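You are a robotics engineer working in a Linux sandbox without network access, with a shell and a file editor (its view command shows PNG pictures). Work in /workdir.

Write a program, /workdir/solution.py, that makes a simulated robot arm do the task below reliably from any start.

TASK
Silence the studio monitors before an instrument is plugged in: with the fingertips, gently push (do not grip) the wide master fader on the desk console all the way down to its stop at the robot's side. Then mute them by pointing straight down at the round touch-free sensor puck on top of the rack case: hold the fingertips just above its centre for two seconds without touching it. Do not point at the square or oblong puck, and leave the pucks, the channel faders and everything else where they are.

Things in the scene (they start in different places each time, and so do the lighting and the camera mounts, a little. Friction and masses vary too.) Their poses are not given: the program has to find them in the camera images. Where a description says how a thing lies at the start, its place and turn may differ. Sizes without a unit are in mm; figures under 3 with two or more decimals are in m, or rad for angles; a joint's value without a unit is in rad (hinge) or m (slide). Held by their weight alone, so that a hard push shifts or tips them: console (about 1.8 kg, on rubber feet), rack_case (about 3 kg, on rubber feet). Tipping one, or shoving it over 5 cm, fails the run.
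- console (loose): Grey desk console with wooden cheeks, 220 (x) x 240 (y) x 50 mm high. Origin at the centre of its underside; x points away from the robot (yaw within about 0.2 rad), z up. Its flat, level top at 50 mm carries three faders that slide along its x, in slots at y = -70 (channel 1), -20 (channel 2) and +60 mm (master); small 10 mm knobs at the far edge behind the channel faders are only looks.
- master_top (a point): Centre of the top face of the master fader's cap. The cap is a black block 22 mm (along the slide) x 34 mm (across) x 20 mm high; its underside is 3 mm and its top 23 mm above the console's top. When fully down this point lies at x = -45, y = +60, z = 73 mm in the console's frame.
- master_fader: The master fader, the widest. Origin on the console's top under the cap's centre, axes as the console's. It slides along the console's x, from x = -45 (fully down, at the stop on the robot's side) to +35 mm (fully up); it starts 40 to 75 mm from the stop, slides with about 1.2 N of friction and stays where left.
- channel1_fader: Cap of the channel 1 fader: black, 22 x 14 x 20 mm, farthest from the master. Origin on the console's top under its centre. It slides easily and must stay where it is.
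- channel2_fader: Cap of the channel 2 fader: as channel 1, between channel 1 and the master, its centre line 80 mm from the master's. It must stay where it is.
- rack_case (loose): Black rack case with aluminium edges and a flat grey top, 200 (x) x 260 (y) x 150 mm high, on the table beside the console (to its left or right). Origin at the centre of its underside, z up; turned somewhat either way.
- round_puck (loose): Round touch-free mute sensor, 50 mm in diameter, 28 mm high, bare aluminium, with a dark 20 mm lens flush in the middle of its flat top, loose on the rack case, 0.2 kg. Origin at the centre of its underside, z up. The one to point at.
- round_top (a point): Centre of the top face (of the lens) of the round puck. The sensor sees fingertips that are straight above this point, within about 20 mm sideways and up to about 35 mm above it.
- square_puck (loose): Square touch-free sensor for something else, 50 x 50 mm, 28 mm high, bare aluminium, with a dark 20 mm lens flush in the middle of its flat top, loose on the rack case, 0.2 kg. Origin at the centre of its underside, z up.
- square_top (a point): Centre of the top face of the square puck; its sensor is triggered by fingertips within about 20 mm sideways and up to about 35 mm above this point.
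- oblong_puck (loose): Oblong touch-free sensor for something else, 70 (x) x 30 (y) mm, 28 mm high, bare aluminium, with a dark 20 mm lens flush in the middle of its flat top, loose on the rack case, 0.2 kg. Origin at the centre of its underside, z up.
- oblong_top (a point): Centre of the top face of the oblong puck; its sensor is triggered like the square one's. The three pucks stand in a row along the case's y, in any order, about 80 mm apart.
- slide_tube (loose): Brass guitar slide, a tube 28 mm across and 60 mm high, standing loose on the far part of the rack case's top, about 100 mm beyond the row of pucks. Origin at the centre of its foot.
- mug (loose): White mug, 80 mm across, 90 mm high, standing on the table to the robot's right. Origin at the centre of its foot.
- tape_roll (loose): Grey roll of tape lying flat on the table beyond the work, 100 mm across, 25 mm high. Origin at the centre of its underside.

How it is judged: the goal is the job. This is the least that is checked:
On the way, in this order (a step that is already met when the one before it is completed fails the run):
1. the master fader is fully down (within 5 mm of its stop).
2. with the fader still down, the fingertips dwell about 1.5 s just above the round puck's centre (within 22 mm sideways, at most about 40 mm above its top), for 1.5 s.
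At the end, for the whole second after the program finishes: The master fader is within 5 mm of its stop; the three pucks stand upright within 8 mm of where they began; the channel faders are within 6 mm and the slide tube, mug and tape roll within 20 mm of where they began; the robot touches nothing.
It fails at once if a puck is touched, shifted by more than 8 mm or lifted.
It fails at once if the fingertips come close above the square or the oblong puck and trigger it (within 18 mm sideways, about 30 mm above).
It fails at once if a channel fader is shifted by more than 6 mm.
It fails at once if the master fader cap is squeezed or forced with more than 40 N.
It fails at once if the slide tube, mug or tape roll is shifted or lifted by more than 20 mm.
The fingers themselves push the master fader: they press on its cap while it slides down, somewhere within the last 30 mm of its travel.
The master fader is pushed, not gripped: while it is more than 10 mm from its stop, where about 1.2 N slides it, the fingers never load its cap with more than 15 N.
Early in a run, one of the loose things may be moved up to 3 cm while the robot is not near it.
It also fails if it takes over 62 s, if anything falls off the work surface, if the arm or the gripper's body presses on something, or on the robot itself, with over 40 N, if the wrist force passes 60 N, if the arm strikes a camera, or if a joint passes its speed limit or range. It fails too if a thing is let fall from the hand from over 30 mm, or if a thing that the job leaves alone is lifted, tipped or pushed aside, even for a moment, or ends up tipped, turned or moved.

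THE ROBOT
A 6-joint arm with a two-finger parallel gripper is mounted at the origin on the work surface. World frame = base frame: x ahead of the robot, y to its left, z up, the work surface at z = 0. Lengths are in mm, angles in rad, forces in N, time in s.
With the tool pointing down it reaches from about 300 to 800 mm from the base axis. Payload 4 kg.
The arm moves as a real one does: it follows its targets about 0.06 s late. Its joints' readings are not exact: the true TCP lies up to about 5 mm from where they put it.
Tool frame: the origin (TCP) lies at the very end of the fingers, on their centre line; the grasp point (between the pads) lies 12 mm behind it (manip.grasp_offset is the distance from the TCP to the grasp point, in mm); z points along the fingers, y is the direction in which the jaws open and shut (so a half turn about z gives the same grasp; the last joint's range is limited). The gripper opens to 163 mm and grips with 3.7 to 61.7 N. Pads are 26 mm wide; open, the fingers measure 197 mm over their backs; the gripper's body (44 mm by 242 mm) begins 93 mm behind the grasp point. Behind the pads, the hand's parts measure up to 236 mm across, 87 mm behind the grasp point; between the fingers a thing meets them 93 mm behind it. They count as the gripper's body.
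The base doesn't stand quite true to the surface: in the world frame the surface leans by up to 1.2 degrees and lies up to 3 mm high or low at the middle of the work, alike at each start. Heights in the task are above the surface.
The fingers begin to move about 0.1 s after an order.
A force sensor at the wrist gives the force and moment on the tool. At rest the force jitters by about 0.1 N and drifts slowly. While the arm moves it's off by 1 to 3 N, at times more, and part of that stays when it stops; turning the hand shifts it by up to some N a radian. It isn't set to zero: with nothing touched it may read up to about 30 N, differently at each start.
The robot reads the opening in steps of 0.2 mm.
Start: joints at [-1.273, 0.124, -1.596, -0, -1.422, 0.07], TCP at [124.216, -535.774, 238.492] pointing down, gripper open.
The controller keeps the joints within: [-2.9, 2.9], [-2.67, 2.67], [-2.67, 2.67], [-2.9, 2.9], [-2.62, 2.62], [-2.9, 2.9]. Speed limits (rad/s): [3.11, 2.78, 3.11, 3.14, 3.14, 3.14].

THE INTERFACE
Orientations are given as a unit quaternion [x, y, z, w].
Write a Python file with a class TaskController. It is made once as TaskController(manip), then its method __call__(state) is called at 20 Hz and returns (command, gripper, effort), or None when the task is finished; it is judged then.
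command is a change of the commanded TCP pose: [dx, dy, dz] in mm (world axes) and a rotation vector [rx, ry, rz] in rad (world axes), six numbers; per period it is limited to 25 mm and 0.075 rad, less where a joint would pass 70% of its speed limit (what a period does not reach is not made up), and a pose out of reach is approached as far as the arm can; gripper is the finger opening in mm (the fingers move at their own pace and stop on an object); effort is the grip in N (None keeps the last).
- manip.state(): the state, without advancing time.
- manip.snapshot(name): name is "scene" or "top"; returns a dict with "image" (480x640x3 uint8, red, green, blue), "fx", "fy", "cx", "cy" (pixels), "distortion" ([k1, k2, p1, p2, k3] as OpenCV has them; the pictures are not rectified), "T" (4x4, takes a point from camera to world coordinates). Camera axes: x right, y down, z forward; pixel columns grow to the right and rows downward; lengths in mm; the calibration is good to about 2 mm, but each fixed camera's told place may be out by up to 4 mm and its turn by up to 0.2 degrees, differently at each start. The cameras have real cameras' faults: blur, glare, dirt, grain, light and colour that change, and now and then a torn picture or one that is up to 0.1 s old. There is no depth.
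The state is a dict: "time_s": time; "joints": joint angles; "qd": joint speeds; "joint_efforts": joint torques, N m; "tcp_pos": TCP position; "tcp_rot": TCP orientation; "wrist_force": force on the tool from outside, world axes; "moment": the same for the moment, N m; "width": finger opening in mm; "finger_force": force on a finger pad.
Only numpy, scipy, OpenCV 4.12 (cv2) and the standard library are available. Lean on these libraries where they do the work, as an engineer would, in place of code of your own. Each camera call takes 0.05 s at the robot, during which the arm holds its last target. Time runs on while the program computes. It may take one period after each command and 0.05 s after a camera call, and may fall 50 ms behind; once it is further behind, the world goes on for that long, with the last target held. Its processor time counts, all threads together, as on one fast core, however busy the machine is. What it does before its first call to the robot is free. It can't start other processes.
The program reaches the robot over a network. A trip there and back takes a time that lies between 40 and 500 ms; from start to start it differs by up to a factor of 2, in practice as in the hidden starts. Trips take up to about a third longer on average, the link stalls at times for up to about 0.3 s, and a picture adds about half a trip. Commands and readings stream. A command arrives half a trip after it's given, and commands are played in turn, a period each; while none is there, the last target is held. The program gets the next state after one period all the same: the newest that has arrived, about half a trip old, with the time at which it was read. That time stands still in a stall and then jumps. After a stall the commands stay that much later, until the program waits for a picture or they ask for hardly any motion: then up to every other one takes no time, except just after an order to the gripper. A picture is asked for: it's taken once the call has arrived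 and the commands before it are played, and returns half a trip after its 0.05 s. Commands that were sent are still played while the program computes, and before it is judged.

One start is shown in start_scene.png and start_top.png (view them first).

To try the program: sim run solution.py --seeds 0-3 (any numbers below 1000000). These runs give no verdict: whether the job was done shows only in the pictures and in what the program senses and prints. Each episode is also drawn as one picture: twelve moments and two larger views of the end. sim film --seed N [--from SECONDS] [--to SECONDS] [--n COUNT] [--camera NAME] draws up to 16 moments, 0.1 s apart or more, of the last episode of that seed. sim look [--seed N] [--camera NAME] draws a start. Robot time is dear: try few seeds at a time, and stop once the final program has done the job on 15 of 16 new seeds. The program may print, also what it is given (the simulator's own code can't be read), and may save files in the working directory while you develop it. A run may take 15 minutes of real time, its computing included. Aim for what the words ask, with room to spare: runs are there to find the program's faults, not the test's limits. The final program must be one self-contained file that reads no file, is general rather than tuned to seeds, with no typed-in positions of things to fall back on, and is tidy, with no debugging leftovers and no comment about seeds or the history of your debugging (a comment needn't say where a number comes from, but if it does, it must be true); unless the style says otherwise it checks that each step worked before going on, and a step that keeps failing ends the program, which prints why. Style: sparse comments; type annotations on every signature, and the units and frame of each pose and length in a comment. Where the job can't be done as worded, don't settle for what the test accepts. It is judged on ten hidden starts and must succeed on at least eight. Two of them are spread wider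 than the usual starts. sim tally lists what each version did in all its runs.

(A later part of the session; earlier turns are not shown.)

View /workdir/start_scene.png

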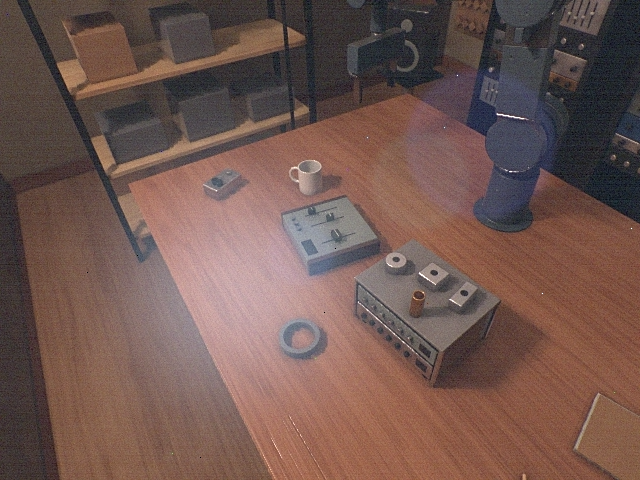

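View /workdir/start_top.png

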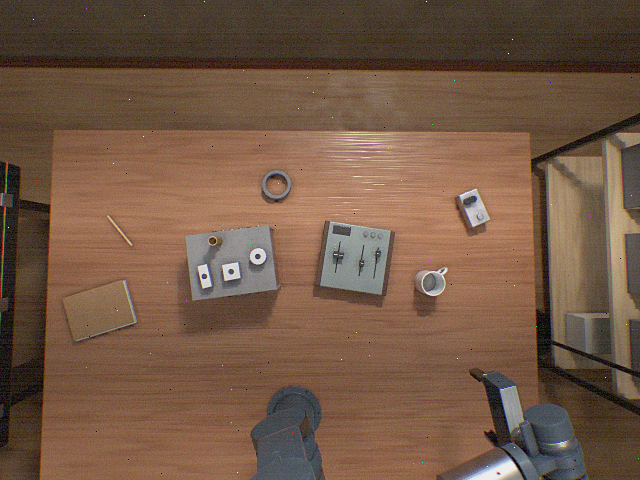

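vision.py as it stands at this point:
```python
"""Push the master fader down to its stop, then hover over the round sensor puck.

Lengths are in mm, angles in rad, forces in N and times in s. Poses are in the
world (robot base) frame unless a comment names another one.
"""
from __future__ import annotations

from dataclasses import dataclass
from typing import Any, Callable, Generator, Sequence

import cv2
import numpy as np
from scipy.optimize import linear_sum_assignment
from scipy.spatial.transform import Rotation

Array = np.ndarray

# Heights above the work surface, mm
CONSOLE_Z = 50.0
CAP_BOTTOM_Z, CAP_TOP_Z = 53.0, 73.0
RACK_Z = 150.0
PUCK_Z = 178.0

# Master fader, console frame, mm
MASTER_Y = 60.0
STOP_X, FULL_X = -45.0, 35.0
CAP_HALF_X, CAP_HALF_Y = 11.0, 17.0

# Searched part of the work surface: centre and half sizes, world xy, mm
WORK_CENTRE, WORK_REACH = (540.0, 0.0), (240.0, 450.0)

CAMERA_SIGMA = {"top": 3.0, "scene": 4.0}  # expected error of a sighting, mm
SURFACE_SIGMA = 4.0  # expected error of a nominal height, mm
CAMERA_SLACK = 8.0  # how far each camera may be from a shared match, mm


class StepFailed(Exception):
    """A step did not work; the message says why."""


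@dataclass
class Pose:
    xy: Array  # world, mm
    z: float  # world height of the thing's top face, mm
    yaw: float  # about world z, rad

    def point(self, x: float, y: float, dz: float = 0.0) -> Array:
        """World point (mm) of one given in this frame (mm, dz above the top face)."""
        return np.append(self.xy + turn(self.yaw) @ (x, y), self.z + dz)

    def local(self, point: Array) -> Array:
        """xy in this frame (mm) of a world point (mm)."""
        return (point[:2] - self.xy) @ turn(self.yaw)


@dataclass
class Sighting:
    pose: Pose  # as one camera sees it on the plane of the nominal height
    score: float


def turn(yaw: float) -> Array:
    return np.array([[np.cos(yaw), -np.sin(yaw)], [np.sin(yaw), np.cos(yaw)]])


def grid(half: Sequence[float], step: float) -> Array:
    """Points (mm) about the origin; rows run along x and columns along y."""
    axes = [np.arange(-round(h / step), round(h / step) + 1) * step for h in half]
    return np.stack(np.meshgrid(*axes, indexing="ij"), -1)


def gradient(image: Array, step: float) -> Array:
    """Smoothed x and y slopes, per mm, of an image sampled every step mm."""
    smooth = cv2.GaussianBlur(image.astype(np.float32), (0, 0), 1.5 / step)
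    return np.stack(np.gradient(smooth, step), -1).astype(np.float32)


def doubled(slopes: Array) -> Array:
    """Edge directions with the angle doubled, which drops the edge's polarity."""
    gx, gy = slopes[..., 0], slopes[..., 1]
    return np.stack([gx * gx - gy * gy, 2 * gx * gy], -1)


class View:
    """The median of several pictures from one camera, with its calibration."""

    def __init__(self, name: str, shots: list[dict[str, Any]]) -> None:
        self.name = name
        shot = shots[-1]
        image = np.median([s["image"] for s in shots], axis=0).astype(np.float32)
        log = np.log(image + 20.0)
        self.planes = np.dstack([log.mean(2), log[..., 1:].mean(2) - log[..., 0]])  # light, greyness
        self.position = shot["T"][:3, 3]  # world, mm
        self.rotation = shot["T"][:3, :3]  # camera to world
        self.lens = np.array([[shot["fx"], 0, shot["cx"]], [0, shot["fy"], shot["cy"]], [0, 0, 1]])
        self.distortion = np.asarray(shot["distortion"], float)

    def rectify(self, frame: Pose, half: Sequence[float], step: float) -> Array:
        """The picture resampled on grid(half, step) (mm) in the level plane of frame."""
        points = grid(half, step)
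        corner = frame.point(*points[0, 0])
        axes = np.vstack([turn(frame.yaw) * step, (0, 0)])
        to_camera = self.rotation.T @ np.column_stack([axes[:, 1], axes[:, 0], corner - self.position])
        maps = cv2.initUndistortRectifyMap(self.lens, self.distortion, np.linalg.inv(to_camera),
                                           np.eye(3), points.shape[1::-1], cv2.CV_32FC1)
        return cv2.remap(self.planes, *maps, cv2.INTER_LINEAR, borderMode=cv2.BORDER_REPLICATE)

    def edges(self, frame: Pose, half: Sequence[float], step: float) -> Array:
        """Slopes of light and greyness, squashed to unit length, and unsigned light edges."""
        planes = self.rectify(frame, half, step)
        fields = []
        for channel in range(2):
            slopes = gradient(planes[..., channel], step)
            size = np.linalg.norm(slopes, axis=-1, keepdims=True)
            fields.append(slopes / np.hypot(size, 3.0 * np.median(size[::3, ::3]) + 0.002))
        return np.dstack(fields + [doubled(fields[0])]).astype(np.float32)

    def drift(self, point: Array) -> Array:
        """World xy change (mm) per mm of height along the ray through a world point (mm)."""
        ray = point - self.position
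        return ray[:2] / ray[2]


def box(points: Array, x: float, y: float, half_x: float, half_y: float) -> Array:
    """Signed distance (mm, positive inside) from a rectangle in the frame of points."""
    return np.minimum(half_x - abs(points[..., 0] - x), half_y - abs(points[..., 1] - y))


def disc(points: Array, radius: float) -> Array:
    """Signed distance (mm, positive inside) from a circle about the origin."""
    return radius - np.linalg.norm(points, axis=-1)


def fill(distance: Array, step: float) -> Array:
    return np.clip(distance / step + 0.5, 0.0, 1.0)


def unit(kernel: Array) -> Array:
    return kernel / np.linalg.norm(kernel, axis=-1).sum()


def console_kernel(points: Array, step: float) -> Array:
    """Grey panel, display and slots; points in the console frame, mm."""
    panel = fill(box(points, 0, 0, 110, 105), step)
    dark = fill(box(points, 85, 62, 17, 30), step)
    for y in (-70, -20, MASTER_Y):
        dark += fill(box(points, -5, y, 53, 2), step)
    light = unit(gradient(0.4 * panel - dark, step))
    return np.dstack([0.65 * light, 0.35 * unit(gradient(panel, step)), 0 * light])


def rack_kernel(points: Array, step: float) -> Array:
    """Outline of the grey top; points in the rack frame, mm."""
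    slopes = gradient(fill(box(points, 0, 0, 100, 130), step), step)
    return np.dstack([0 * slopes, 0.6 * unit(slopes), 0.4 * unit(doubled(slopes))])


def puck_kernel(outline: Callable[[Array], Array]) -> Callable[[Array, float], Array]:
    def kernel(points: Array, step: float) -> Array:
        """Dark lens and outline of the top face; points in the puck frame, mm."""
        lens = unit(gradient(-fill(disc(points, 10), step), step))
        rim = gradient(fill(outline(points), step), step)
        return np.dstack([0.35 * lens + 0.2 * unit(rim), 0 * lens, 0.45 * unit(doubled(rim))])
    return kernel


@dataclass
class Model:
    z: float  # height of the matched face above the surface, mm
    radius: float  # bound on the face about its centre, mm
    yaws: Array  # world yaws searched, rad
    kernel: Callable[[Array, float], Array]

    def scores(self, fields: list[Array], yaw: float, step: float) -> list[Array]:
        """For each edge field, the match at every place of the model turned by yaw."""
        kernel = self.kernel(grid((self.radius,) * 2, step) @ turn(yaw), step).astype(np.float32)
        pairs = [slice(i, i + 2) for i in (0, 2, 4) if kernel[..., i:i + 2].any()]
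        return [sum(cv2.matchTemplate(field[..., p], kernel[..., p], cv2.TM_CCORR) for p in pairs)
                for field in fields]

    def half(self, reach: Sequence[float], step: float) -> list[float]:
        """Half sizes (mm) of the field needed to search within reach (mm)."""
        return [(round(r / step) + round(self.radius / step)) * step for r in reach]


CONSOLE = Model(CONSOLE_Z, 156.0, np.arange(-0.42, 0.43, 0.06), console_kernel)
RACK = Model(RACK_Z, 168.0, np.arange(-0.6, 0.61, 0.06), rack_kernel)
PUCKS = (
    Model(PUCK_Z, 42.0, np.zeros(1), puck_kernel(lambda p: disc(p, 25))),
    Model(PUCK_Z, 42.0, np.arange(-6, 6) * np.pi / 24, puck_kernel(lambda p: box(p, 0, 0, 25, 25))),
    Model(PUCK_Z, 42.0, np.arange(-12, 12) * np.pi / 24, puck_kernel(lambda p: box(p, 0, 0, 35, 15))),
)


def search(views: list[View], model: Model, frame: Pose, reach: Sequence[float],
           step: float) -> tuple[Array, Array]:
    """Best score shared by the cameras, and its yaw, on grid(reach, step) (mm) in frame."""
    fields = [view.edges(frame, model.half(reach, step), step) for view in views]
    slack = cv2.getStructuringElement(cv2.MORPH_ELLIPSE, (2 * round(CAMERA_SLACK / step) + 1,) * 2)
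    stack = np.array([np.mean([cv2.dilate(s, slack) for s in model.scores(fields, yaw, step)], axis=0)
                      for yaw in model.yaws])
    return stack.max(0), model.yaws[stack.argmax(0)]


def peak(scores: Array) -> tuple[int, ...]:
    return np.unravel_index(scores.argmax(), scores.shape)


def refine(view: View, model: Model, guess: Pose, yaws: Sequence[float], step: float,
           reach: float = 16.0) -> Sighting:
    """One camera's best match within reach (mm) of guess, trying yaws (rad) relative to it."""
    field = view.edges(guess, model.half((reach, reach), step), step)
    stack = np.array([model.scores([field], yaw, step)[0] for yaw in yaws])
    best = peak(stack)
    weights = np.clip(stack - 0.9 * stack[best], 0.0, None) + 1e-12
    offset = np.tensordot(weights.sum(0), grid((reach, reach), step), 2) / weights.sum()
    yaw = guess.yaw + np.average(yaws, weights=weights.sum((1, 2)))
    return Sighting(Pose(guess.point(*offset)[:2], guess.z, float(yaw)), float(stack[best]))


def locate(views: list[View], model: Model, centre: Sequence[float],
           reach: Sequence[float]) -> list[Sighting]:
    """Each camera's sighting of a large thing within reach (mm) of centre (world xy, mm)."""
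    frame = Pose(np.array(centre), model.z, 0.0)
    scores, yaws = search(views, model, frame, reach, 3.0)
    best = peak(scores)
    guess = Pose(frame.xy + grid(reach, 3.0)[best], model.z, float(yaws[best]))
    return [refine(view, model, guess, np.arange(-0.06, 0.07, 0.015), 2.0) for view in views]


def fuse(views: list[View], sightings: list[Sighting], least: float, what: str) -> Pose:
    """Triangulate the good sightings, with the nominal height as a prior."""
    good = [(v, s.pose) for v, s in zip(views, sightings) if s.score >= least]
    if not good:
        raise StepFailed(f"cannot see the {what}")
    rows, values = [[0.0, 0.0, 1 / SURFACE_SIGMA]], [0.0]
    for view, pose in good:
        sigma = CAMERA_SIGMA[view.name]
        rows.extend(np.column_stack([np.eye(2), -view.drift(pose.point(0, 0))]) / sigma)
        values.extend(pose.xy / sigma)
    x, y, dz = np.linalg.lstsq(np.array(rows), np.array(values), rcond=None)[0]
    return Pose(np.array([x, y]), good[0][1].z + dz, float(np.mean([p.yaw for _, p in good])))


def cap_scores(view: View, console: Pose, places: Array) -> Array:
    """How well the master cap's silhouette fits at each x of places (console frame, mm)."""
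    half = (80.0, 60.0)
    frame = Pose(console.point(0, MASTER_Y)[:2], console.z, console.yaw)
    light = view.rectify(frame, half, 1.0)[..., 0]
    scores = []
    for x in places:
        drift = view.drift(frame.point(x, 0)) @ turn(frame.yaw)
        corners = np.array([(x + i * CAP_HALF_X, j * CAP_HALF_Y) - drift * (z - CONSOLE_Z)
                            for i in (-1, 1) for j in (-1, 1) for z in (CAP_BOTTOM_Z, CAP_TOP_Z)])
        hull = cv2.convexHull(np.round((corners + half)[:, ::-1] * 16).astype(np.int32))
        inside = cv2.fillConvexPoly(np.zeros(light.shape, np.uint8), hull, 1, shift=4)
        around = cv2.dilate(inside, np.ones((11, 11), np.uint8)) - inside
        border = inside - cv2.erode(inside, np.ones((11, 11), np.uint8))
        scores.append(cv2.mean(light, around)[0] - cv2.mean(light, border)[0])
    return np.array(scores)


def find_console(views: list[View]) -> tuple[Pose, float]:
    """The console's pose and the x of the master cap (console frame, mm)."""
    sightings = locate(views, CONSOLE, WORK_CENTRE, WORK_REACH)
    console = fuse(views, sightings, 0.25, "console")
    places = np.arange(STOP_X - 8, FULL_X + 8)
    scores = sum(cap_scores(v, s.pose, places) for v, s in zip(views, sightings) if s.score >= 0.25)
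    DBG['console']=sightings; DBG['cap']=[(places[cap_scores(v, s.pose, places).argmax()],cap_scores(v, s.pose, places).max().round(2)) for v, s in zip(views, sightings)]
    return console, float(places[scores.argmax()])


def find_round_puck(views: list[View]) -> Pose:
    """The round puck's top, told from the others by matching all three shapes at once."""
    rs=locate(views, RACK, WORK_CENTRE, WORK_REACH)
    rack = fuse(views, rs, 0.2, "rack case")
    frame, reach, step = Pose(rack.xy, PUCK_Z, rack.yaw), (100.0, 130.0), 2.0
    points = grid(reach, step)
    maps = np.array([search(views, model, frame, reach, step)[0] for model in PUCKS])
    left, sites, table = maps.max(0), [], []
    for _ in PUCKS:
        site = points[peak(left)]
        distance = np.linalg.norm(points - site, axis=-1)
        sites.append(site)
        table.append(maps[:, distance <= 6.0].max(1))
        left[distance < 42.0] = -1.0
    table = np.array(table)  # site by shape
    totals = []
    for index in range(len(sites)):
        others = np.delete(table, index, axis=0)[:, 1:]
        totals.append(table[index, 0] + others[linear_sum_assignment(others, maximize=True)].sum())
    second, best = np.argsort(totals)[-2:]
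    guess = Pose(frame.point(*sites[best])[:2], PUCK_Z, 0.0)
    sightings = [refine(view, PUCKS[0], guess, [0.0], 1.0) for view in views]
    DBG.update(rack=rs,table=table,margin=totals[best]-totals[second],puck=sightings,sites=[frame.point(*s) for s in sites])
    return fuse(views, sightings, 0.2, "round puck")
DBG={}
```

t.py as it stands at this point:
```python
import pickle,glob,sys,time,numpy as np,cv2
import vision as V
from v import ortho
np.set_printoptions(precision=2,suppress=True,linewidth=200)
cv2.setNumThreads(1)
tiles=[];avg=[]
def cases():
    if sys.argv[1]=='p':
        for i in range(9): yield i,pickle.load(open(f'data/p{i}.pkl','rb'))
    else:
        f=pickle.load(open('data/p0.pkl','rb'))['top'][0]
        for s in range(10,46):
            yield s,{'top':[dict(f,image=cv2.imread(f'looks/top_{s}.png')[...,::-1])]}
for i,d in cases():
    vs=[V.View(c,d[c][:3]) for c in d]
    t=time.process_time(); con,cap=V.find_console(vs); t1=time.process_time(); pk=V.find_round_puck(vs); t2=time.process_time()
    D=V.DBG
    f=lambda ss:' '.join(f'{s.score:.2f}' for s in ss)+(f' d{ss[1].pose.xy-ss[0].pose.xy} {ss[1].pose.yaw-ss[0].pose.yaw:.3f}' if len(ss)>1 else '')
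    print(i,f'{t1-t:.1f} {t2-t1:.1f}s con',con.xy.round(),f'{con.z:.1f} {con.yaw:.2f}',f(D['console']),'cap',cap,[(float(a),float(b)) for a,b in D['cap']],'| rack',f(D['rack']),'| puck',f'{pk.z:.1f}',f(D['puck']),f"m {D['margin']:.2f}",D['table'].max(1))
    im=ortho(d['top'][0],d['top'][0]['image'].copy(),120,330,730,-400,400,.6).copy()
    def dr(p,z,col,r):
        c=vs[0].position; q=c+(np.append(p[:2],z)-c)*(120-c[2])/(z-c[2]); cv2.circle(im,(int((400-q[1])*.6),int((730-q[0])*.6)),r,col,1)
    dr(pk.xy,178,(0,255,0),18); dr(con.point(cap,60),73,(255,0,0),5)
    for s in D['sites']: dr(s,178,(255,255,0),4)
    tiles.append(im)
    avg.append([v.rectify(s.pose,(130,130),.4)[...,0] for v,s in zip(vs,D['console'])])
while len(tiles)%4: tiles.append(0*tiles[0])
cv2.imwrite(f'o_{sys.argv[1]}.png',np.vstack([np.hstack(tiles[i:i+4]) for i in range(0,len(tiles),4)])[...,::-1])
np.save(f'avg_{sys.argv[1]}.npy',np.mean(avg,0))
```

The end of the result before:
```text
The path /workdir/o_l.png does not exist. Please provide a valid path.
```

```bash
cd /workdir; sed -i 's/fuse(views, sightings, 0.2, "round puck")/fuse(views, sightings, 0.0, "round puck")/' vision.py; python3 t.py l | tail -7; python3 -c "
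import numpy as np,cv2
a=np.load('avg_p.npy'); a=np.hstack(a); cv2.imwrite('o.png',cv2.normalize(a,None,0,255,cv2.NORM_MINMAX))"
```

View /workdir/o_l.png

View /workdir/o.png

```text
39 0.5 0.5s con [578. 121.] 50.0 -0.07 0.59 cap -5.0 [(-5.0, 0.23)] | rack 0.56 | puck 178.0 0.19 m 0.02 [0.44 0.39 0.34]
40 0.4 0.5s con [487. 159.] 50.0 -0.17 0.57 cap 5.0 [(5.0, 0.28)] | rack 0.80 | puck 178.0 0.81 m 0.43 [0.81 0.8  0.78]
41 0.5 0.5s con [ 680. -139.] 50.0 0.12 0.84 cap -3.0 [(-3.0, 0.27)] | rack 0.78 | puck 178.0 0.88 m 0.50 [0.88 0.86 0.78]
42 0.5 0.6s con [ 627. -248.] 50.0 0.05 0.77 cap 9.0 [(9.0, 0.25)] | rack 0.86 | puck 178.0 0.83 m 0.51 [0.86 0.84 0.78]
43 0.5 0.5s con [ 461. -218.] 50.0 0.12 0.85 cap 14.0 [(14.0, 0.26)] | rack 0.69 | puck 178.0 0.88 m 0.44 [0.85 0.79 0.78]
44 0.4 0.5s con [ 587. -133.] 50.0 0.21 0.70 cap 4.0 [(4.0, 0.19)] | rack 0.62 | puck 178.0 0.78 m 0.38 [0.8  0.78 0.73]
45 0.4 0.5s con [ 525. -183.] 50.0 0.12 0.80 cap 14.0 [(14.0, 0.26)] | rack 0.76 | puck 178.0 0.79 m 0.37 [0.7  0.66 0.66]
[ WARN:0@0.012] global loadsave.cpp:1063 imwrite_ Unsupported depth image for selected encoder is fallbacked to CV_8U.
```

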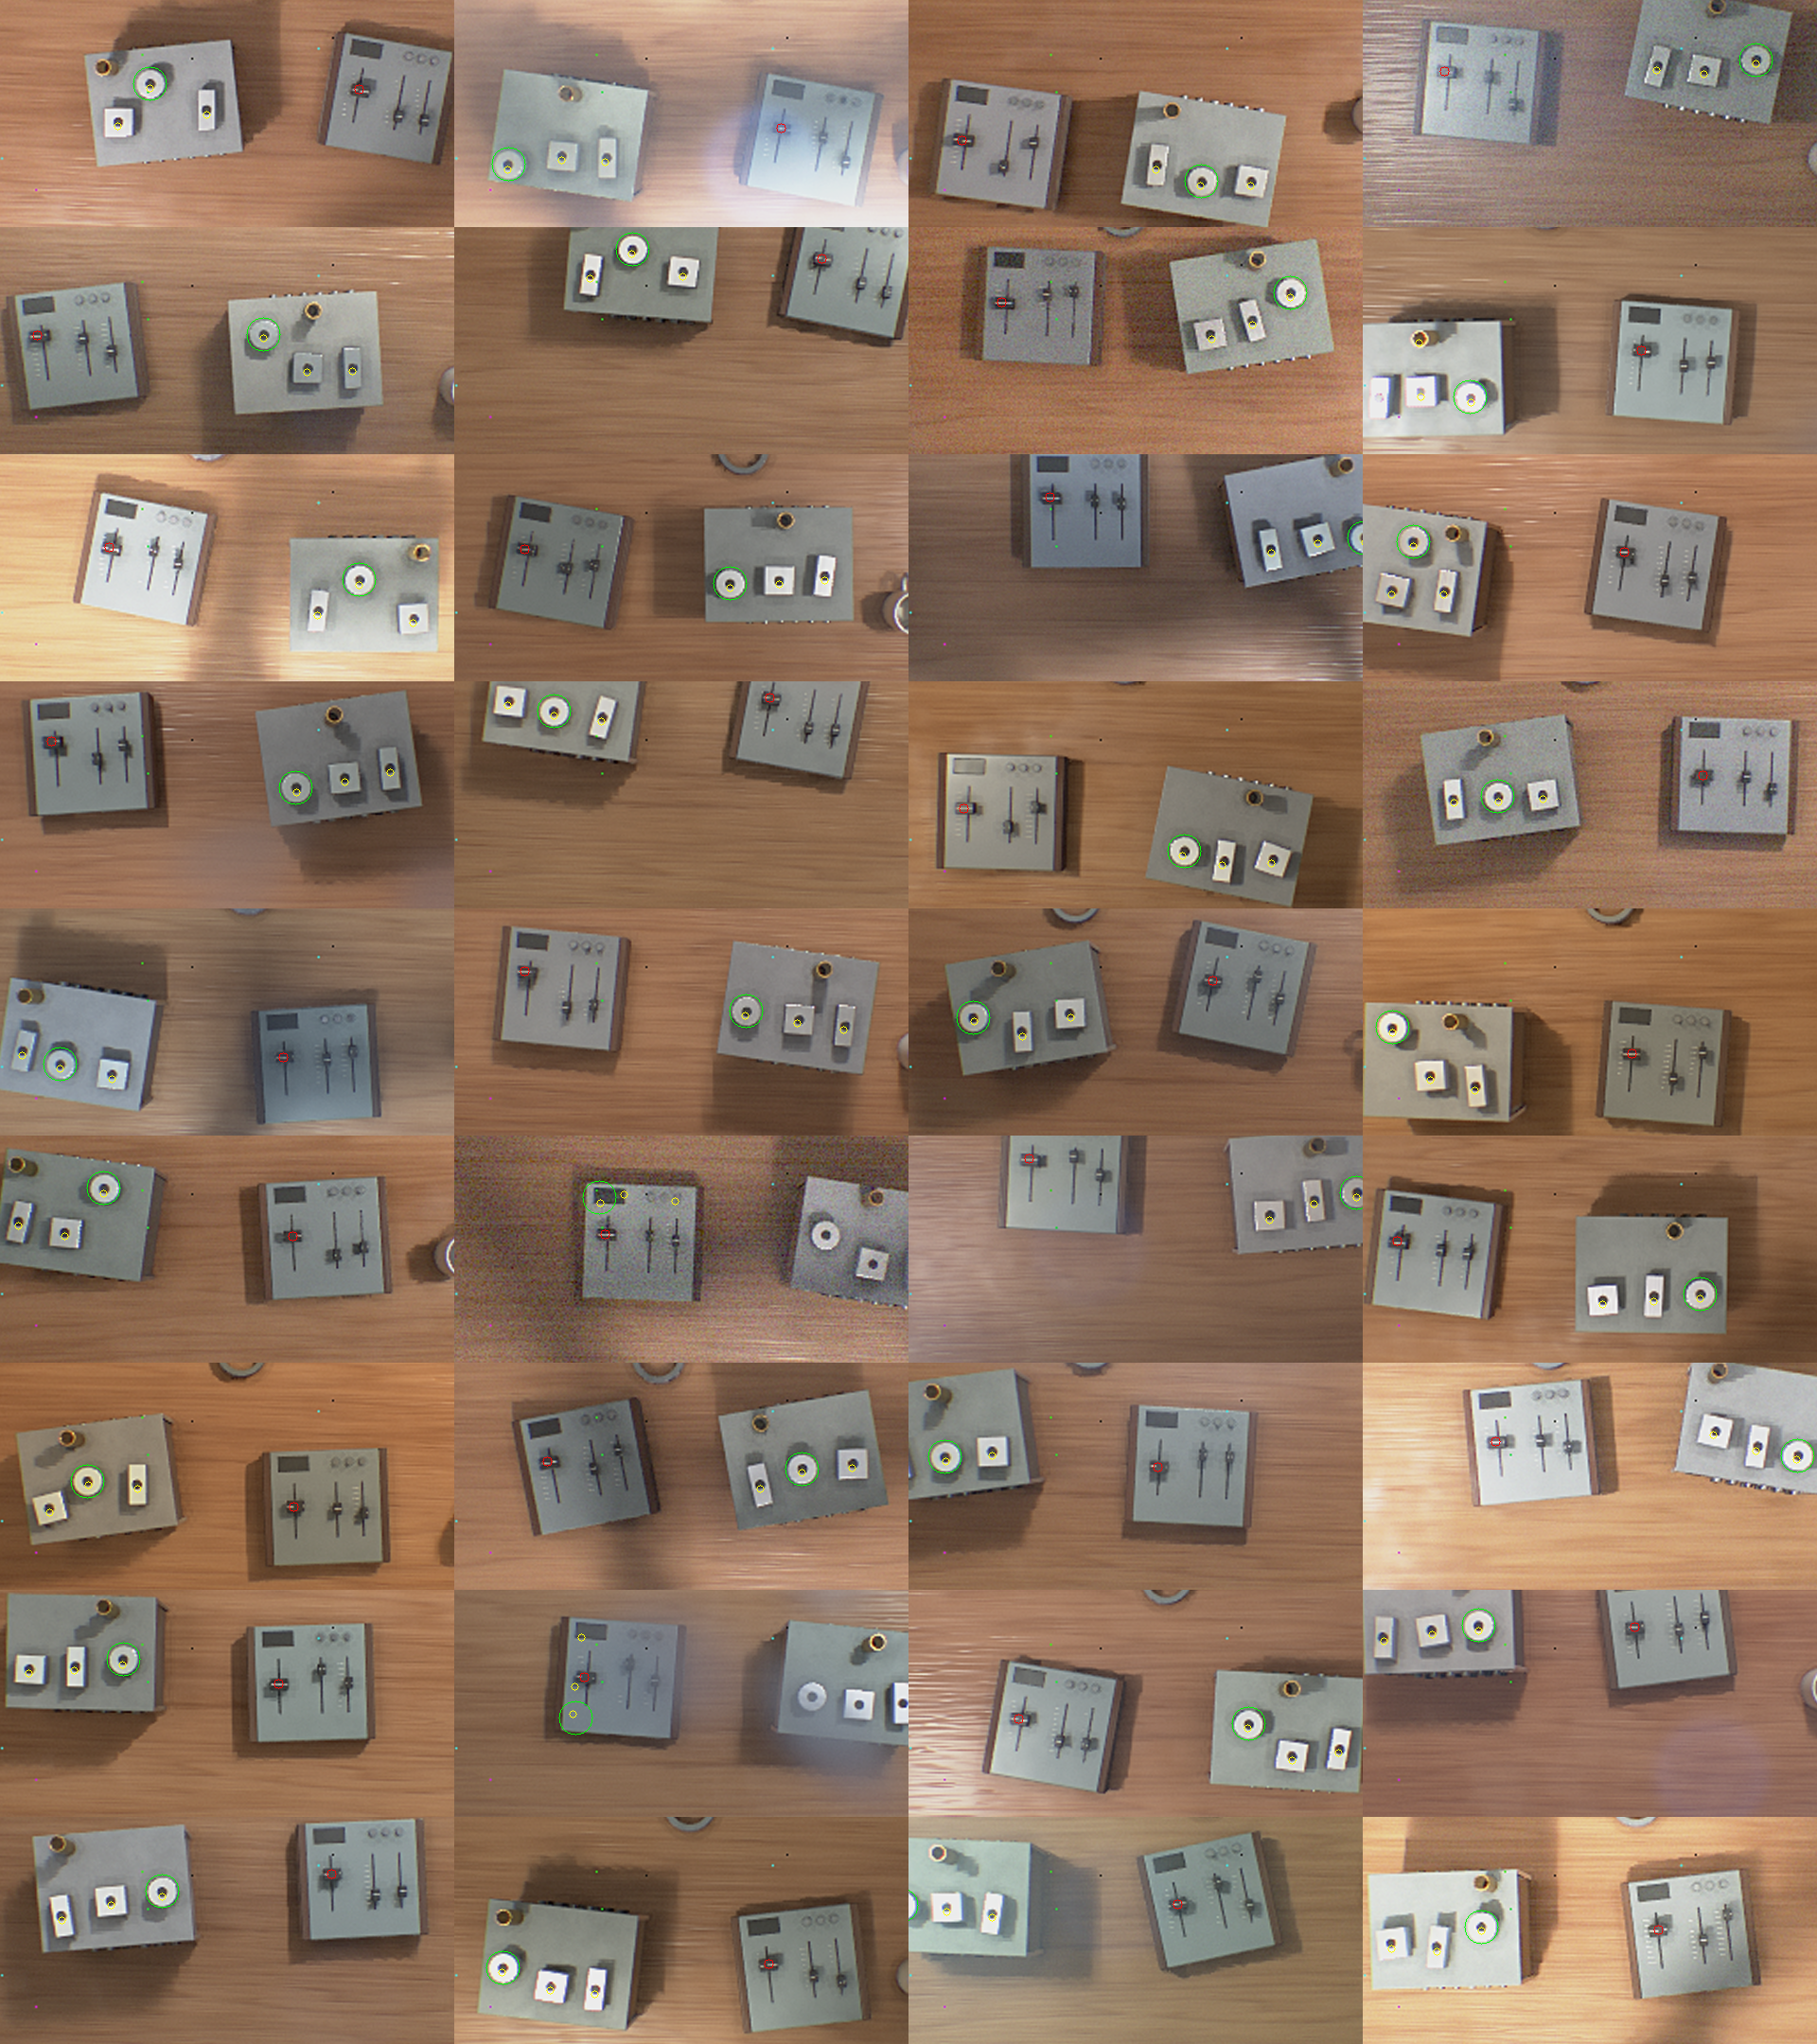

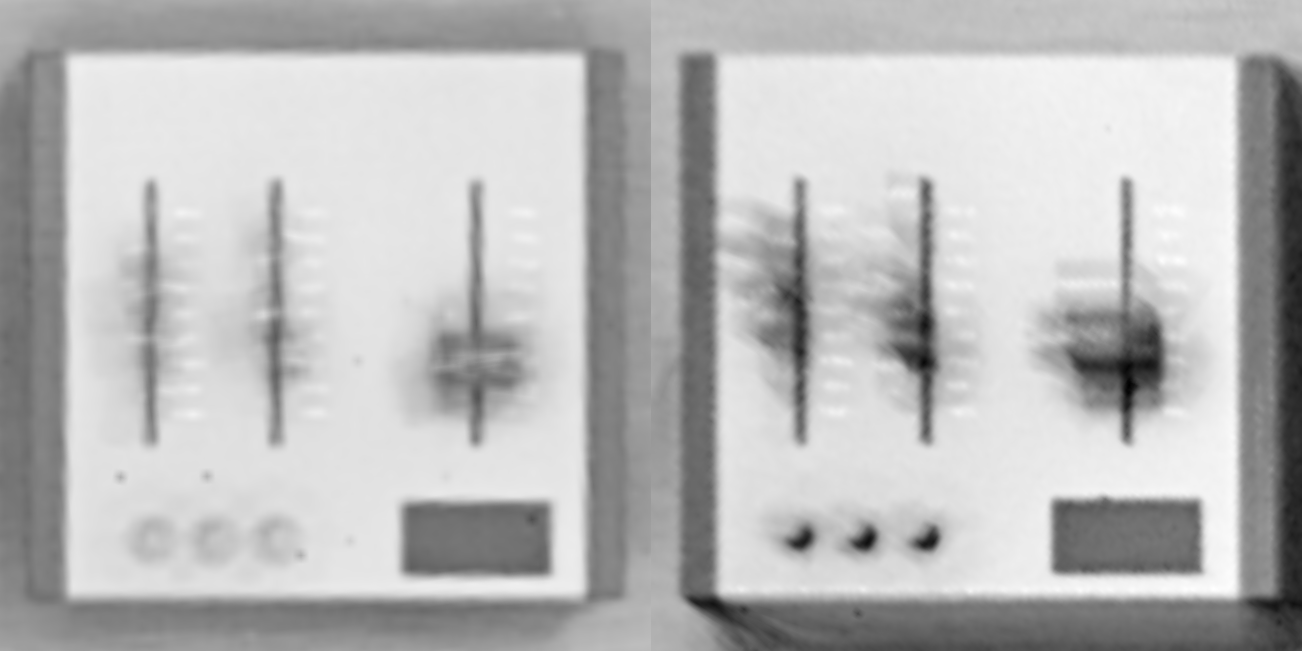

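```bash
cd /workdir; python3 - <<'E'
s=open('vision.py').read()
s=s.replace("box(points, 0, 0, 110, 105)","box(points, 0, 0, 110, 104)").replace("box(points, 85, 62, 17, 30)","box(points, 85, 60, 15, 30)")
a=s.index("def locate("); b=s.index("def fuse(")
s=s[:a]+'''def locate(views: list[View], model: Model, centre: Sequence[float], reach: Sequence[float],
           taken: Pose | None = None) -> list[Sighting]:
    """Each camera's sighting of a large thing within reach (mm) of centre (world xy, mm)."""
    frame, step = Pose(np.array(centre), model.z, 0.0), 3.0
    points = frame.xy + grid(reach, step)
    scores, yaws = search(views, model, frame, reach, step)
    if taken is not None:
        scores[np.linalg.norm(points - taken.xy, axis=-1) < 200.0] = -1.0
    best = peak(scores)
    guess = Pose(points[best], model.z, float(yaws[best]))
    return [refine(view, model, guess, np.arange(-0.06, 0.07, 0.015), 2.0) for view in views]


'''+s[b:]
a=s.index("def cap_scores("); b=s.index("def find_console(")
s=s[:a]+'''def cap_scores(view: View, console: Pose, places: Array) -> Array:
    """How well the black, white-striped master cap fits at each x of places (console frame, mm)."""
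    half = (90.0, 70.0)
    frame = Pose(console.point(0, MASTER_Y)[:2], console.z, console.yaw)
    field, points = view.edges(frame, half, 1.0)[..., :2], grid(half, 1.0)
    scores = []
    for x in places:
        drift = view.drift(frame.point(x, 0)) @ turn(frame.yaw)
        bottom, top = ((x, 0) - drift * (z - CONSOLE_Z) for z in (CAP_BOTTOM_Z, CAP_TOP_Z))
        body = np.max([box(points, *centre, CAP_HALF_X, CAP_HALF_Y)
                       for centre in np.linspace(bottom, top, 8)], axis=0)
        stripe = box(points, *top, 2.0, CAP_HALF_Y - 2.0)
        scores.append((field * unit(gradient(fill(stripe, 1.0) - fill(body, 1.0), 1.0))).sum())
    return np.array(scores)


'''+s[b:]
s=s.replace("def find_round_puck(views: list[View])","def find_round_puck(views: list[View], console: Pose)").replace("rs=locate(views, RACK, WORK_CENTRE, WORK_REACH)","rs=locate(views, RACK, WORK_CENTRE, WORK_REACH, console)")
s=s.replace("(540.0, 0.0), (240.0, 450.0)","(550.0, 0.0), (260.0, 520.0)")
open('vision.py','w').write(s)
E
sed -i 's/find_round_puck(vs)/find_round_puck(vs,con)/' t.py; python3 t.py p; python3 t.py l | cut -c1-170
cat > dev_ctl.py <<'E'

import pickle,os
class TaskController:
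    def __init__(s,m):
        s.m=m; s.g=s.run(); s.log=[]; s.tag=''; s.pics={}; s.w=0.0
    def __call__(s,st):
        s.st=st
        try: c=next(s.g)
        except StopIteration:
            pickle.dump((s.log,s.pics),open(f'dev{len([f for f in os.listdir(".") if f.startswith("dev") and f.endswith("pkl")])}.pkl','wb')); return None
        s.log.append((s.tag,st,c)); return c,s.w,20.0
    def look(s,n=3):
        sh={c:[] for c in('top','scene')}
        for i in range(n):
            for c in sh: sh[c].append(s.m.snapshot(c))
        s.pics[(s.tag,s.st['time_s'])]=sh
        return [View(c,sh[c]) for c in sh]
    def wait(s,n):
        for i in range(n): yield np.zeros(6)
    def move(s,p,yaw,v=250):
        R=Rotation.from_euler('z',yaw-np.pi/2)*Rotation.from_euler('x',np.pi)
        d=np.r_[p-s.st['tcp_pos'],(R*Rotation.from_quat(s.st['tcp_rot']).inv()).as_rotvec()]
        n=int(max(8,np.linalg.norm(d[:3])/v*30,np.linalg.norm(d[3:])*30)); u=np.linspace(0,1,n+1)
        for k in np.diff(3*u*u-2*u**3): yield d*k
        yield from s.wait(8)
        print(s.tag,s.st['time_s'],'resid',(s.st['tcp_pos']-p).round(1),s.st['joints'].round(2),s.st['width'])
    def creep(s,d,v,L,th):
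        f0=s.st['wrist_force']
        for i in range(int(L/v*20)):
            if -(s.st['wrist_force']-f0)@d>th: break
            yield np.r_[d*v/20,0,0,0]
        yield from s.wait(10)
    def run(s):
        for k in range(5):
            s.tag='look'; vs=s.look(1); yield from s.wait(20)
        vs=s.look(); con,cap=find_console(vs); print(con,cap); yield from s.wait(2)
        s.tag='up'; yield from s.move(np.r_[s.st['tcp_pos'][:2],280],con.yaw)
        p=con.point(cap+11+17+15,60,0)
        s.tag='over'; yield from s.move(np.r_[p[:2],280],con.yaw)
        s.tag='down'; yield from s.move(p+(0,0,60),con.yaw); s.look(2); yield from s.wait(2)
        s.tag='down2'; yield from s.move(p+(0,0,10),con.yaw,50); s.look(2); yield from s.wait(2)
        s.tag='touch'; yield from s.creep(np.array([0,0,-1.]),4,20,3)
        print('touch z',s.st['tcp_pos'][2],'seen',con.z)
        s.tag='lift'; yield from s.move(s.st['tcp_pos']+(0,0,9),con.yaw,50)
        d=np.r_[-turn(con.yaw)[:,0],0]
        s.tag='slide'; yield from s.creep(d,20,con.local(s.st['tcp_pos'])[0]-(-45+11+17+12),6)
        s.tag='creep'; yield from s.creep(d,5,35,4.5)
        print('stop at',con.local(s.st['tcp_pos'])); s.look(2); yield from s.wait(2)
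        s.tag='back'; yield from s.move(s.st['tcp_pos']-10*d,con.yaw,50)
        s.tag='rise'; yield from s.move(np.r_[s.st['tcp_pos'][:2],280],con.yaw)
        s.tag='away'; yield from s.move(np.r_[230,-330,280],0)
        vs=s.look(); con2,cap=find_console(vs); print(con2,cap,DBG['cap']); pk=find_round_puck(vs,con2); print(pk); yield from s.wait(2)
        s.tag='overp'; yield from s.move(np.r_[pk.xy,280],0)
        s.tag='point'; yield from s.move(pk.point(0,0,20),0,80); s.look(2); yield from s.wait(30)
        s.tag='end'; yield from s.move(np.r_[pk.xy,280],0)
E
cat vision.py dev_ctl.py > dev.py; sim run dev.py --seeds 0-1
```

```text
0 1.3 1.1s con [ 577. -259.] 54.7 -0.19 0.83 0.73 d[-10.87  -7.4 ] 0.003 cap 14.0 [(14.0, 0.800000011920929), (13.0, 0.8600000143051147)] | rack 0.77 0.83 d[-9.5  -2.15] -0.001 | puck 181.4 0.84 0.60 d[-9.67 -3.47] 0.000 m 0.40 [0.74 0.72 0.71]
1 1.3 1.1s con [563. 154.] 49.9 0.18 0.83 0.85 d[ 5.2 -4. ] -0.001 cap 17.0 [(18.0, 0.7099999785423279), (16.0, 0.8700000047683716)] | rack 0.87 0.70 d[ 3.67 -1.34] -0.005 | puck 177.2 0.83 0.28 d[ 5.76 -1.42] 0.000 m 0.28 [0.69 0.63 0.59]
2 1.3 1.1s con [ 478. -219.] 50.9 -0.19 0.71 0.78 d[ 1.68 -3.89] 0.003 cap 10.0 [(10.0, 0.6700000166893005), (10.0, 0.8999999761581421)] | rack 0.74 0.75 d[2.16 1.1 ] -0.006 | puck 177.0 0.81 0.86 d[ 3.79 -0.01] 0.000 m 0.43 [0.84 0.78 0.74]
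3 1.4 1.1s con [484. 292.] 48.7 0.15 0.77 0.71 d[3.9  1.25] 0.000 cap 27.0 [(27.0, 0.800000011920929), (26.0, 0.8199999928474426)] | rack 0.82 0.70 d[3.2  1.16] -0.003 | puck 177.1 0.71 0.46 d[2.73 0.87] 0.000 m 0.29 [0.59 0.59 0.51]
4 1.4 1.0s con [ 477. -126.] 50.3 -0.05 0.86 0.81 d[ 7.35 -6.45] 0.000 cap 18.0 [(18.0, 0.7099999785423279), (17.0, 0.8999999761581421)] | rack 0.74 0.77 d[ 7.01 -0.69] -0.001 | puck 176.7 0.79 0.51 d[ 8.67 -3.7 ] 0.000 m 0.31 [0.61 0.61 0.5 ]
5 1.3 1.0s con [ 544. -125.] 53.6 -0.17 0.86 0.66 d[-5.34 -7.78] 0.001 cap 13.0 [(14.0, 0.699999988079071), (13.0, 0.8199999928474426)] | rack 0.83 0.46 d[-4.28 -4.57] -0.006 | puck 180.7 0.78 0.50 d[-4.81 -4.98] 0.000 m 0.33 [0.67 0.65 0.64]
6 1.4 1.1s con [551.  77.] 52.9 -0.01 0.76 0.75 d[-7.19 -4.  ] 0.004 cap 10.0 [(11.0, 0.8399999737739563), (9.0, 0.800000011920929)] | rack 0.60 0.59 d[-8.01 -5.68] 0.000 | puck 182.6 0.81 0.84 d[-9.16 -7.73] 0.000 m 0.48 [0.83 0.75 0.54]
7 1.4 1.1s con [487. 319.] 50.4 -0.10 0.84 0.85 d[-1.13 -0.25] -0.003 cap 13.0 [(14.0, 0.7099999785423279), (13.0, 0.8700000047683716)] | rack 0.86 0.85 d[-1.71 -0.04] -0.007 | puck 179.0 0.86 0.69 d[-2.51 -1.15] 0.000 m 0.40 [0.78 0.75 0.7 ]
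8 1.3 1.1s con [575. 125.] 47.9 -0.08 0.83 0.82 d[4.18 3.72] -0.004 cap -5.0 [(-4.0, 0.6399999856948853), (-5.0, 0.8700000047683716)] | rack 0.75 0.51 d[0.86 0.43] -0.009 | puck 176.6 0.88 0.64 d[2.01 2.89] 0.000 m 0.43 [0.75 0.7  0.67]
10 0.7 0.6s con [ 558. -297.] 50.0 -0.18 0.62 cap 5.0 [(5.0, 0.6399999856948853)] | rack 0.57 | puck 178.0 0.74 m 0.34 [0.75 0.73 0.69]
11 0.9 0.6s con [ 482. -237.] 50.0 -0.18 0.62 cap 11.0 [(11.0, 0.6299999952316284)] | rack 0.54 | puck 178.0 0.75 m 0.36 [0.77 0.72 0.69]
12 0.8 0.6s con [474. 262.] 50.0 -0.13 0.74 cap -1.0 [(-1.0, 0.8600000143051147)] | rack 0.71 | puck 178.0 0.73 m 0.40 [0.78 0.77 0.74]
13 0.9 0.6s con [587. 210.] 50.0 -0.08 0.42 cap 15.0 [(15.0, 0.6399999856948853)] | rack 0.46 | puck 178.0 0.71 m 0.36 [0.7  0.67 0.62]
14 0.8 0.6s con [520. 287.] 50.0 0.13 0.70 cap 27.0 [(27.0, 0.8100000023841858)] | rack 0.62 | puck 178.0 0.66 m 0.30 [0.63 0.63 0.56]
15 0.8 0.6s con [ 661. -312.] 50.0 -0.20 0.69 cap 8.0 [(8.0, 0.7400000095367432)] | rack 0.56 | puck 178.0 0.83 m 0.43 [0.81 0.79 0.74]
16 0.9 0.6s con [595. 187.] 50.0 -0.05 0.50 cap 2.0 [(2.0, 0.8299999833106995)] | rack 0.61 | puck 178.0 0.77 m 0.33 [0.75 0.69 0.63]
17 0.9 0.7s con [ 490. -150.] 50.0 -0.07 0.83 cap 18.0 [(18.0, 0.7099999785423279)] | rack 0.59 | puck 178.0 0.69 m 0.40 [0.65 0.6  0.44]
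18 0.9 0.6s con [547. 162.] 50.0 -0.19 0.56 cap 8.0 [(8.0, 0.7300000190734863)] | rack 0.54 | puck 178.0 0.82 m 0.38 [0.82 0.68 0.66]
19 0.9 0.6s con [541. 233.] 50.0 -0.18 0.65 cap 13.0 [(13.0, 0.8399999737739563)] | rack 0.60 | puck 178.0 0.81 m 0.46 [0.84 0.83 0.79]
20 0.9 0.7s con [640. 100.] 50.0 0.01 0.80 cap 19.0 [(19.0, 0.8399999737739563)] | rack 0.60 | puck 178.0 0.75 m 0.41 [0.81 0.8  0.76]
21 0.9 0.6s con [ 536. -118.] 50.0 -0.15 0.82 cap 13.0 [(13.0, 0.6700000166893005)] | rack 0.82 | puck 178.0 0.78 m 0.44 [0.8  0.77 0.74]
22 0.8 0.6s con [607. 264.] 50.0 0.06 0.79 cap 25.0 [(25.0, 0.6800000071525574)] | rack 0.87 | puck 178.0 0.84 m 0.49 [0.86 0.82 0.81]
23 0.8 0.6s con [ 686. -217.] 50.0 -0.18 0.65 cap 11.0 [(11.0, 0.7200000286102295)] | rack 0.69 | puck 178.0 0.85 m 0.45 [0.86 0.83 0.74]
24 0.8 0.6s con [499. 258.] 50.0 -0.02 0.65 cap 6.0 [(6.0, 0.7699999809265137)] | rack 0.71 | puck 178.0 0.84 m 0.49 [0.86 0.84 0.78]
25 0.9 0.6s con [ 566. -265.] 50.0 -0.03 0.60 cap -2.0 [(-2.0, 0.44999998807907104)] | rack 0.46 | puck 178.0 0.69 m 0.36 [0.72 0.69 0.67]
26 0.8 0.6s con [ 451. -161.] 50.0 0.06 0.59 cap 19.0 [(19.0, 0.6399999856948853)] | rack 0.61 | puck 178.0 0.76 m 0.34 [0.76 0.73 0.68]
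27 0.9 0.6s con [593. 232.] 50.0 -0.08 0.68 cap 24.0 [(24.0, 0.75)] | rack 0.62 | puck 178.0 0.77 m 0.39 [0.78 0.68 0.67]
28 0.9 0.6s con [ 595. -197.] 50.0 -0.20 0.69 cap -1.0 [(-1.0, 0.7300000190734863)] | rack 0.63 | puck 178.0 0.81 m 0.42 [0.82 0.81 0.77]
29 0.8 0.6s con [ 454. -132.] 50.0 -0.08 0.83 cap 14.0 [(14.0, 0.8199999928474426)] | rack 0.63 | puck 178.0 0.82 m 0.44 [0.83 0.81 0.78]
30 0.9 0.6s con [ 552. -177.] 50.0 0.06 0.80 cap 7.0 [(7.0, 0.7400000095367432)] | rack 0.78 | puck 178.0 0.87 m 0.48 [0.82 0.81 0.76]
31 0.9 0.7s con [543.  84.] 50.0 -0.04 0.60 cap 12.0 [(12.0, 0.7799999713897705)] | rack 0.36 | puck 178.0 0.70 m 0.41 [0.69 0.69 0.56]
32 0.9 0.6s con [674. 139.] 50.0 -0.05 0.78 cap 18.0 [(18.0, 0.8299999833106995)] | rack 0.85 | puck 178.0 0.84 m 0.46 [0.87 0.81 0.81]
33 0.9 0.6s con [522. 298.] 50.0 -0.12 0.82 cap 13.0 [(13.0, 0.6899999976158142)] | rack 0.85 | puck 178.0 0.84 m 0.44 [0.87 0.82 0.82]
34 0.9 0.6s con [ 473. -180.] 50.0 0.04 0.65 cap 3.0 [(3.0, 0.5899999737739563)] | rack 0.67 | puck 178.0 0.83 m 0.46 [0.82 0.81 0.78]
35 0.9 0.6s con [548. 185.] 50.0 0.19 0.83 cap 19.0 [(19.0, 0.8299999833106995)] | rack 0.77 | puck 178.0 0.91 m 0.52 [0.9  0.87 0.79]
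36 0.8 0.6s con [550. -98.] 50.0 -0.06 0.83 cap -5.0 [(-5.0, 0.5799999833106995)] | rack 0.82 | puck 178.0 0.86 m 0.50 [0.9  0.86 0.82]
37 0.8 0.6s con [594. 115.] 50.0 0.09 0.82 cap 5.0 [(5.0, 0.8700000047683716)] | rack 0.79 | puck 178.0 0.76 m 0.43 [0.82 0.81 0.76]
38 0.9 0.6s con [ 569. -151.] 50.0 0.03 0.79 cap -2.0 [(-2.0, 0.8299999833106995)] | rack 0.75 | puck 178.0 0.81 m 0.43 [0.82 0.81 0.79]
39 0.9 0.6s con [578. 121.] 50.0 -0.07 0.66 cap -4.0 [(-4.0, 0.6499999761581421)] | rack 0.45 | puck 178.0 0.80 m 0.45 [0.83 0.78 0.76]
40 0.9 0.6s con [487. 159.] 50.0 -0.17 0.65 cap 5.0 [(5.0, 0.7599999904632568)] | rack 0.81 | puck 178.0 0.81 m 0.43 [0.81 0.8  0.78]
41 0.8 0.6s con [ 680. -139.] 50.0 0.13 0.86 cap -2.0 [(-2.0, 0.7599999904632568)] | rack 0.78 | puck 178.0 0.88 m 0.50 [0.88 0.85 0.77]
42 0.9 0.6s con [ 627. -249.] 50.0 0.05 0.82 cap 10.0 [(10.0, 0.5899999737739563)] | rack 0.86 | puck 178.0 0.83 m 0.51 [0.86 0.84 0.78]
43 0.8 0.6s con [ 461. -218.] 50.0 0.12 0.86 cap 14.0 [(14.0, 0.7300000190734863)] | rack 0.69 | puck 178.0 0.88 m 0.45 [0.85 0.78 0.78]
44 0.8 0.6s con [ 587. -133.] 50.0 0.21 0.75 cap 5.0 [(5.0, 0.6399999856948853)] | rack 0.62 | puck 178.0 0.78 m 0.38 [0.8  0.78 0.73]
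45 0.8 0.6s con [ 524. -183.] 50.0 0.12 0.81 cap 14.0 [(14.0, 0.6299999952316284)] | rack 0.76 | puck 178.0 0.79 m 0.37 [0.71 0.66 0.66]
seed 0: ran (48.64 s, 3.39 s of it while the program computed)
  peaks (forces smoothed over 0.04 s; joint_speed as a share of its limit): {'wrist_N': 7.19, 'joint_speed': 0.33}
  printed:
    Pose(xy=array([ 577.26889646, -259.12923386]), z=np.float64(54.74682999478833), yaw=-0.1936970694618149) 14.0
    up 9.0667 resid [ 0.1 -0.2 -0.2] [-1.27  0.11 -1.53  0.   -1.5   0.49] 0.444
    over 13.1167 resid [ 0.1 -0.2  0.8] [-0.26  0.48 -1.08 -0.   -1.58  1.5 ] 0.444
    down 14.4667 resid [-0.9  0.1 -1. ] [-0.26  0.55 -1.32 -0.   -1.28  1.5 ] 0.444
    down2 16.925 resid [-0.1 -0.4 -0.1] [-0.26  0.6  -1.35  0.   -1.19  1.5 ] 0.444
    touch z 52.91618664176098 seen 54.74682999478833
    lift 21.8833 resid [-0.4 -0.1 -1. ] [-0.26  0.6  -1.35 -0.   -1.18  1.5 ] 0.444
    stop at [-22.11761648  59.57117671]
    back 31.2583 resid [-0.7 -0.4 -0.8] [-0.27  0.43 -1.59  0.   -1.12  1.5 ] 0.444
    rise 32.9583 resid [0.4 0.7 2.4] [-0.27  0.27 -1.34  0.   -1.53  1.5 ] 0.444
    away 35.5583 resid [-0.8 -0.2 -1.6] [-0.87 -0.31 -1.92 -0.   -1.53  0.71] 0.444
    Pose(xy=array([ 576.24882349, -258.50603833]), z=np.float64(54.76727871790851), yaw=-0.19216350503304855) -45.0 [(np.float64(-45.0), np.float32(0.82)), (np.float64(-46.0), np.float32(0.86))]
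    Pose(xy=array([562.41905373, 187.54584791]), z=np.float64(181.43446775090257), yaw=0.0)
    overp 42.6417 resid [ 0.3 -0.1  0.2] [ 0.39  0.23 -1.39 -0.   -1.52  1.96] 0.444
    point 44.4917 resid [-0.1  0.2 -0.1] [ 0.39  0.26 -1.52  0.   -1.37  1.96] 0.444
    end 47.3 resid [0.2 0.  0.6] [ 0.39  0.23 -1.39  0.   -1.52  1.96] 0.444
seed 1: ran (49.49 s, 3.26 s of it while the program computed)
  peaks (forces smoothed over 0.04 s; joint_speed as a share of its limit): {'wrist_N': 7.19, 'joint_speed': 0.21}
  printed:
    Pose(xy=array([562.72749926, 153.83339951]), z=np.float64(49.906198914603664), yaw=0.18002793441477175) 17.0
    up 8.975 resid [ 0.3 -0.9  2.4] [-1.27  0.11 -1.53  0.   -1.5   0.12] 0.444
    over 14.775 resid [-0.1  0.4 -1.6] [ 0.41  0.4  -1.19  0.   -1.55  1.8 ] 0.444
    down 16.175 resid [-0.9 -0.  -1.3] [ 0.41  0.48 -1.42  0.   -1.24  1.8 ] 0.444
    down2 18.6167 resid [ 0.2 -0.   0.2] [ 0.41  0.53 -1.46 -0.   -1.15  1.8 ] 0.444
    touch z 49.880680117564914 seen 49.906198914603664
    lift 23.2 resid [-0.3 -0.1 -0.8] [ 0.41  0.54 -1.46 -0.   -1.15  1.8 ] 0.444
    stop at [-21.56134995  60.14173063]
    back 32.4917 resid [-0.5  0.3 -0.7] [ 0.44  0.36 -1.69  0.   -1.09  1.83] 0.444
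    rise 34.1917 resid [ 0.3 -0.4  2.3] [ 0.44  0.19 -1.43 -0.   -1.51  1.83] 0.444
    away 38.2917 resid [-0.7 -0.1 -2. ] [-0.86 -0.3  -1.92 -0.   -1.53  0.71] 0.444
    Pose(xy=array([562.15799055, 153.89462981]), z=np.float64(49.943978084468), yaw=0.18096873080212572) -45.0 [(np.float64(-44.0), np.float32(0.8)), (np.float64(-45.0), np.float32(0.9))]
    Pose(xy=array([ 509.89320863, -310.74320353]), z=np.float64(177.41462760618458), yaw=0.0)
    overp 43.3 resid [1.3 0.4 1.2] [-0.48  0.24 -1.38 -0.   -1.52  1.09] 0.444
    point 45.25 resid [-1.3 -0.1 -1.5] [-0.48  0.27 -1.51  0.   -1.36  1.09] 0.444
    end 48.1417 resid [-0.1 -0.7  0.7] [-0.48  0.24 -1.38  0.   -1.52  1.09] 0.444
seed 0 drawn, picture: /workdir/pics/film_11_0.png
seed 1 drawn, picture: /workdir/pics/film_11_1.png
2 run
```

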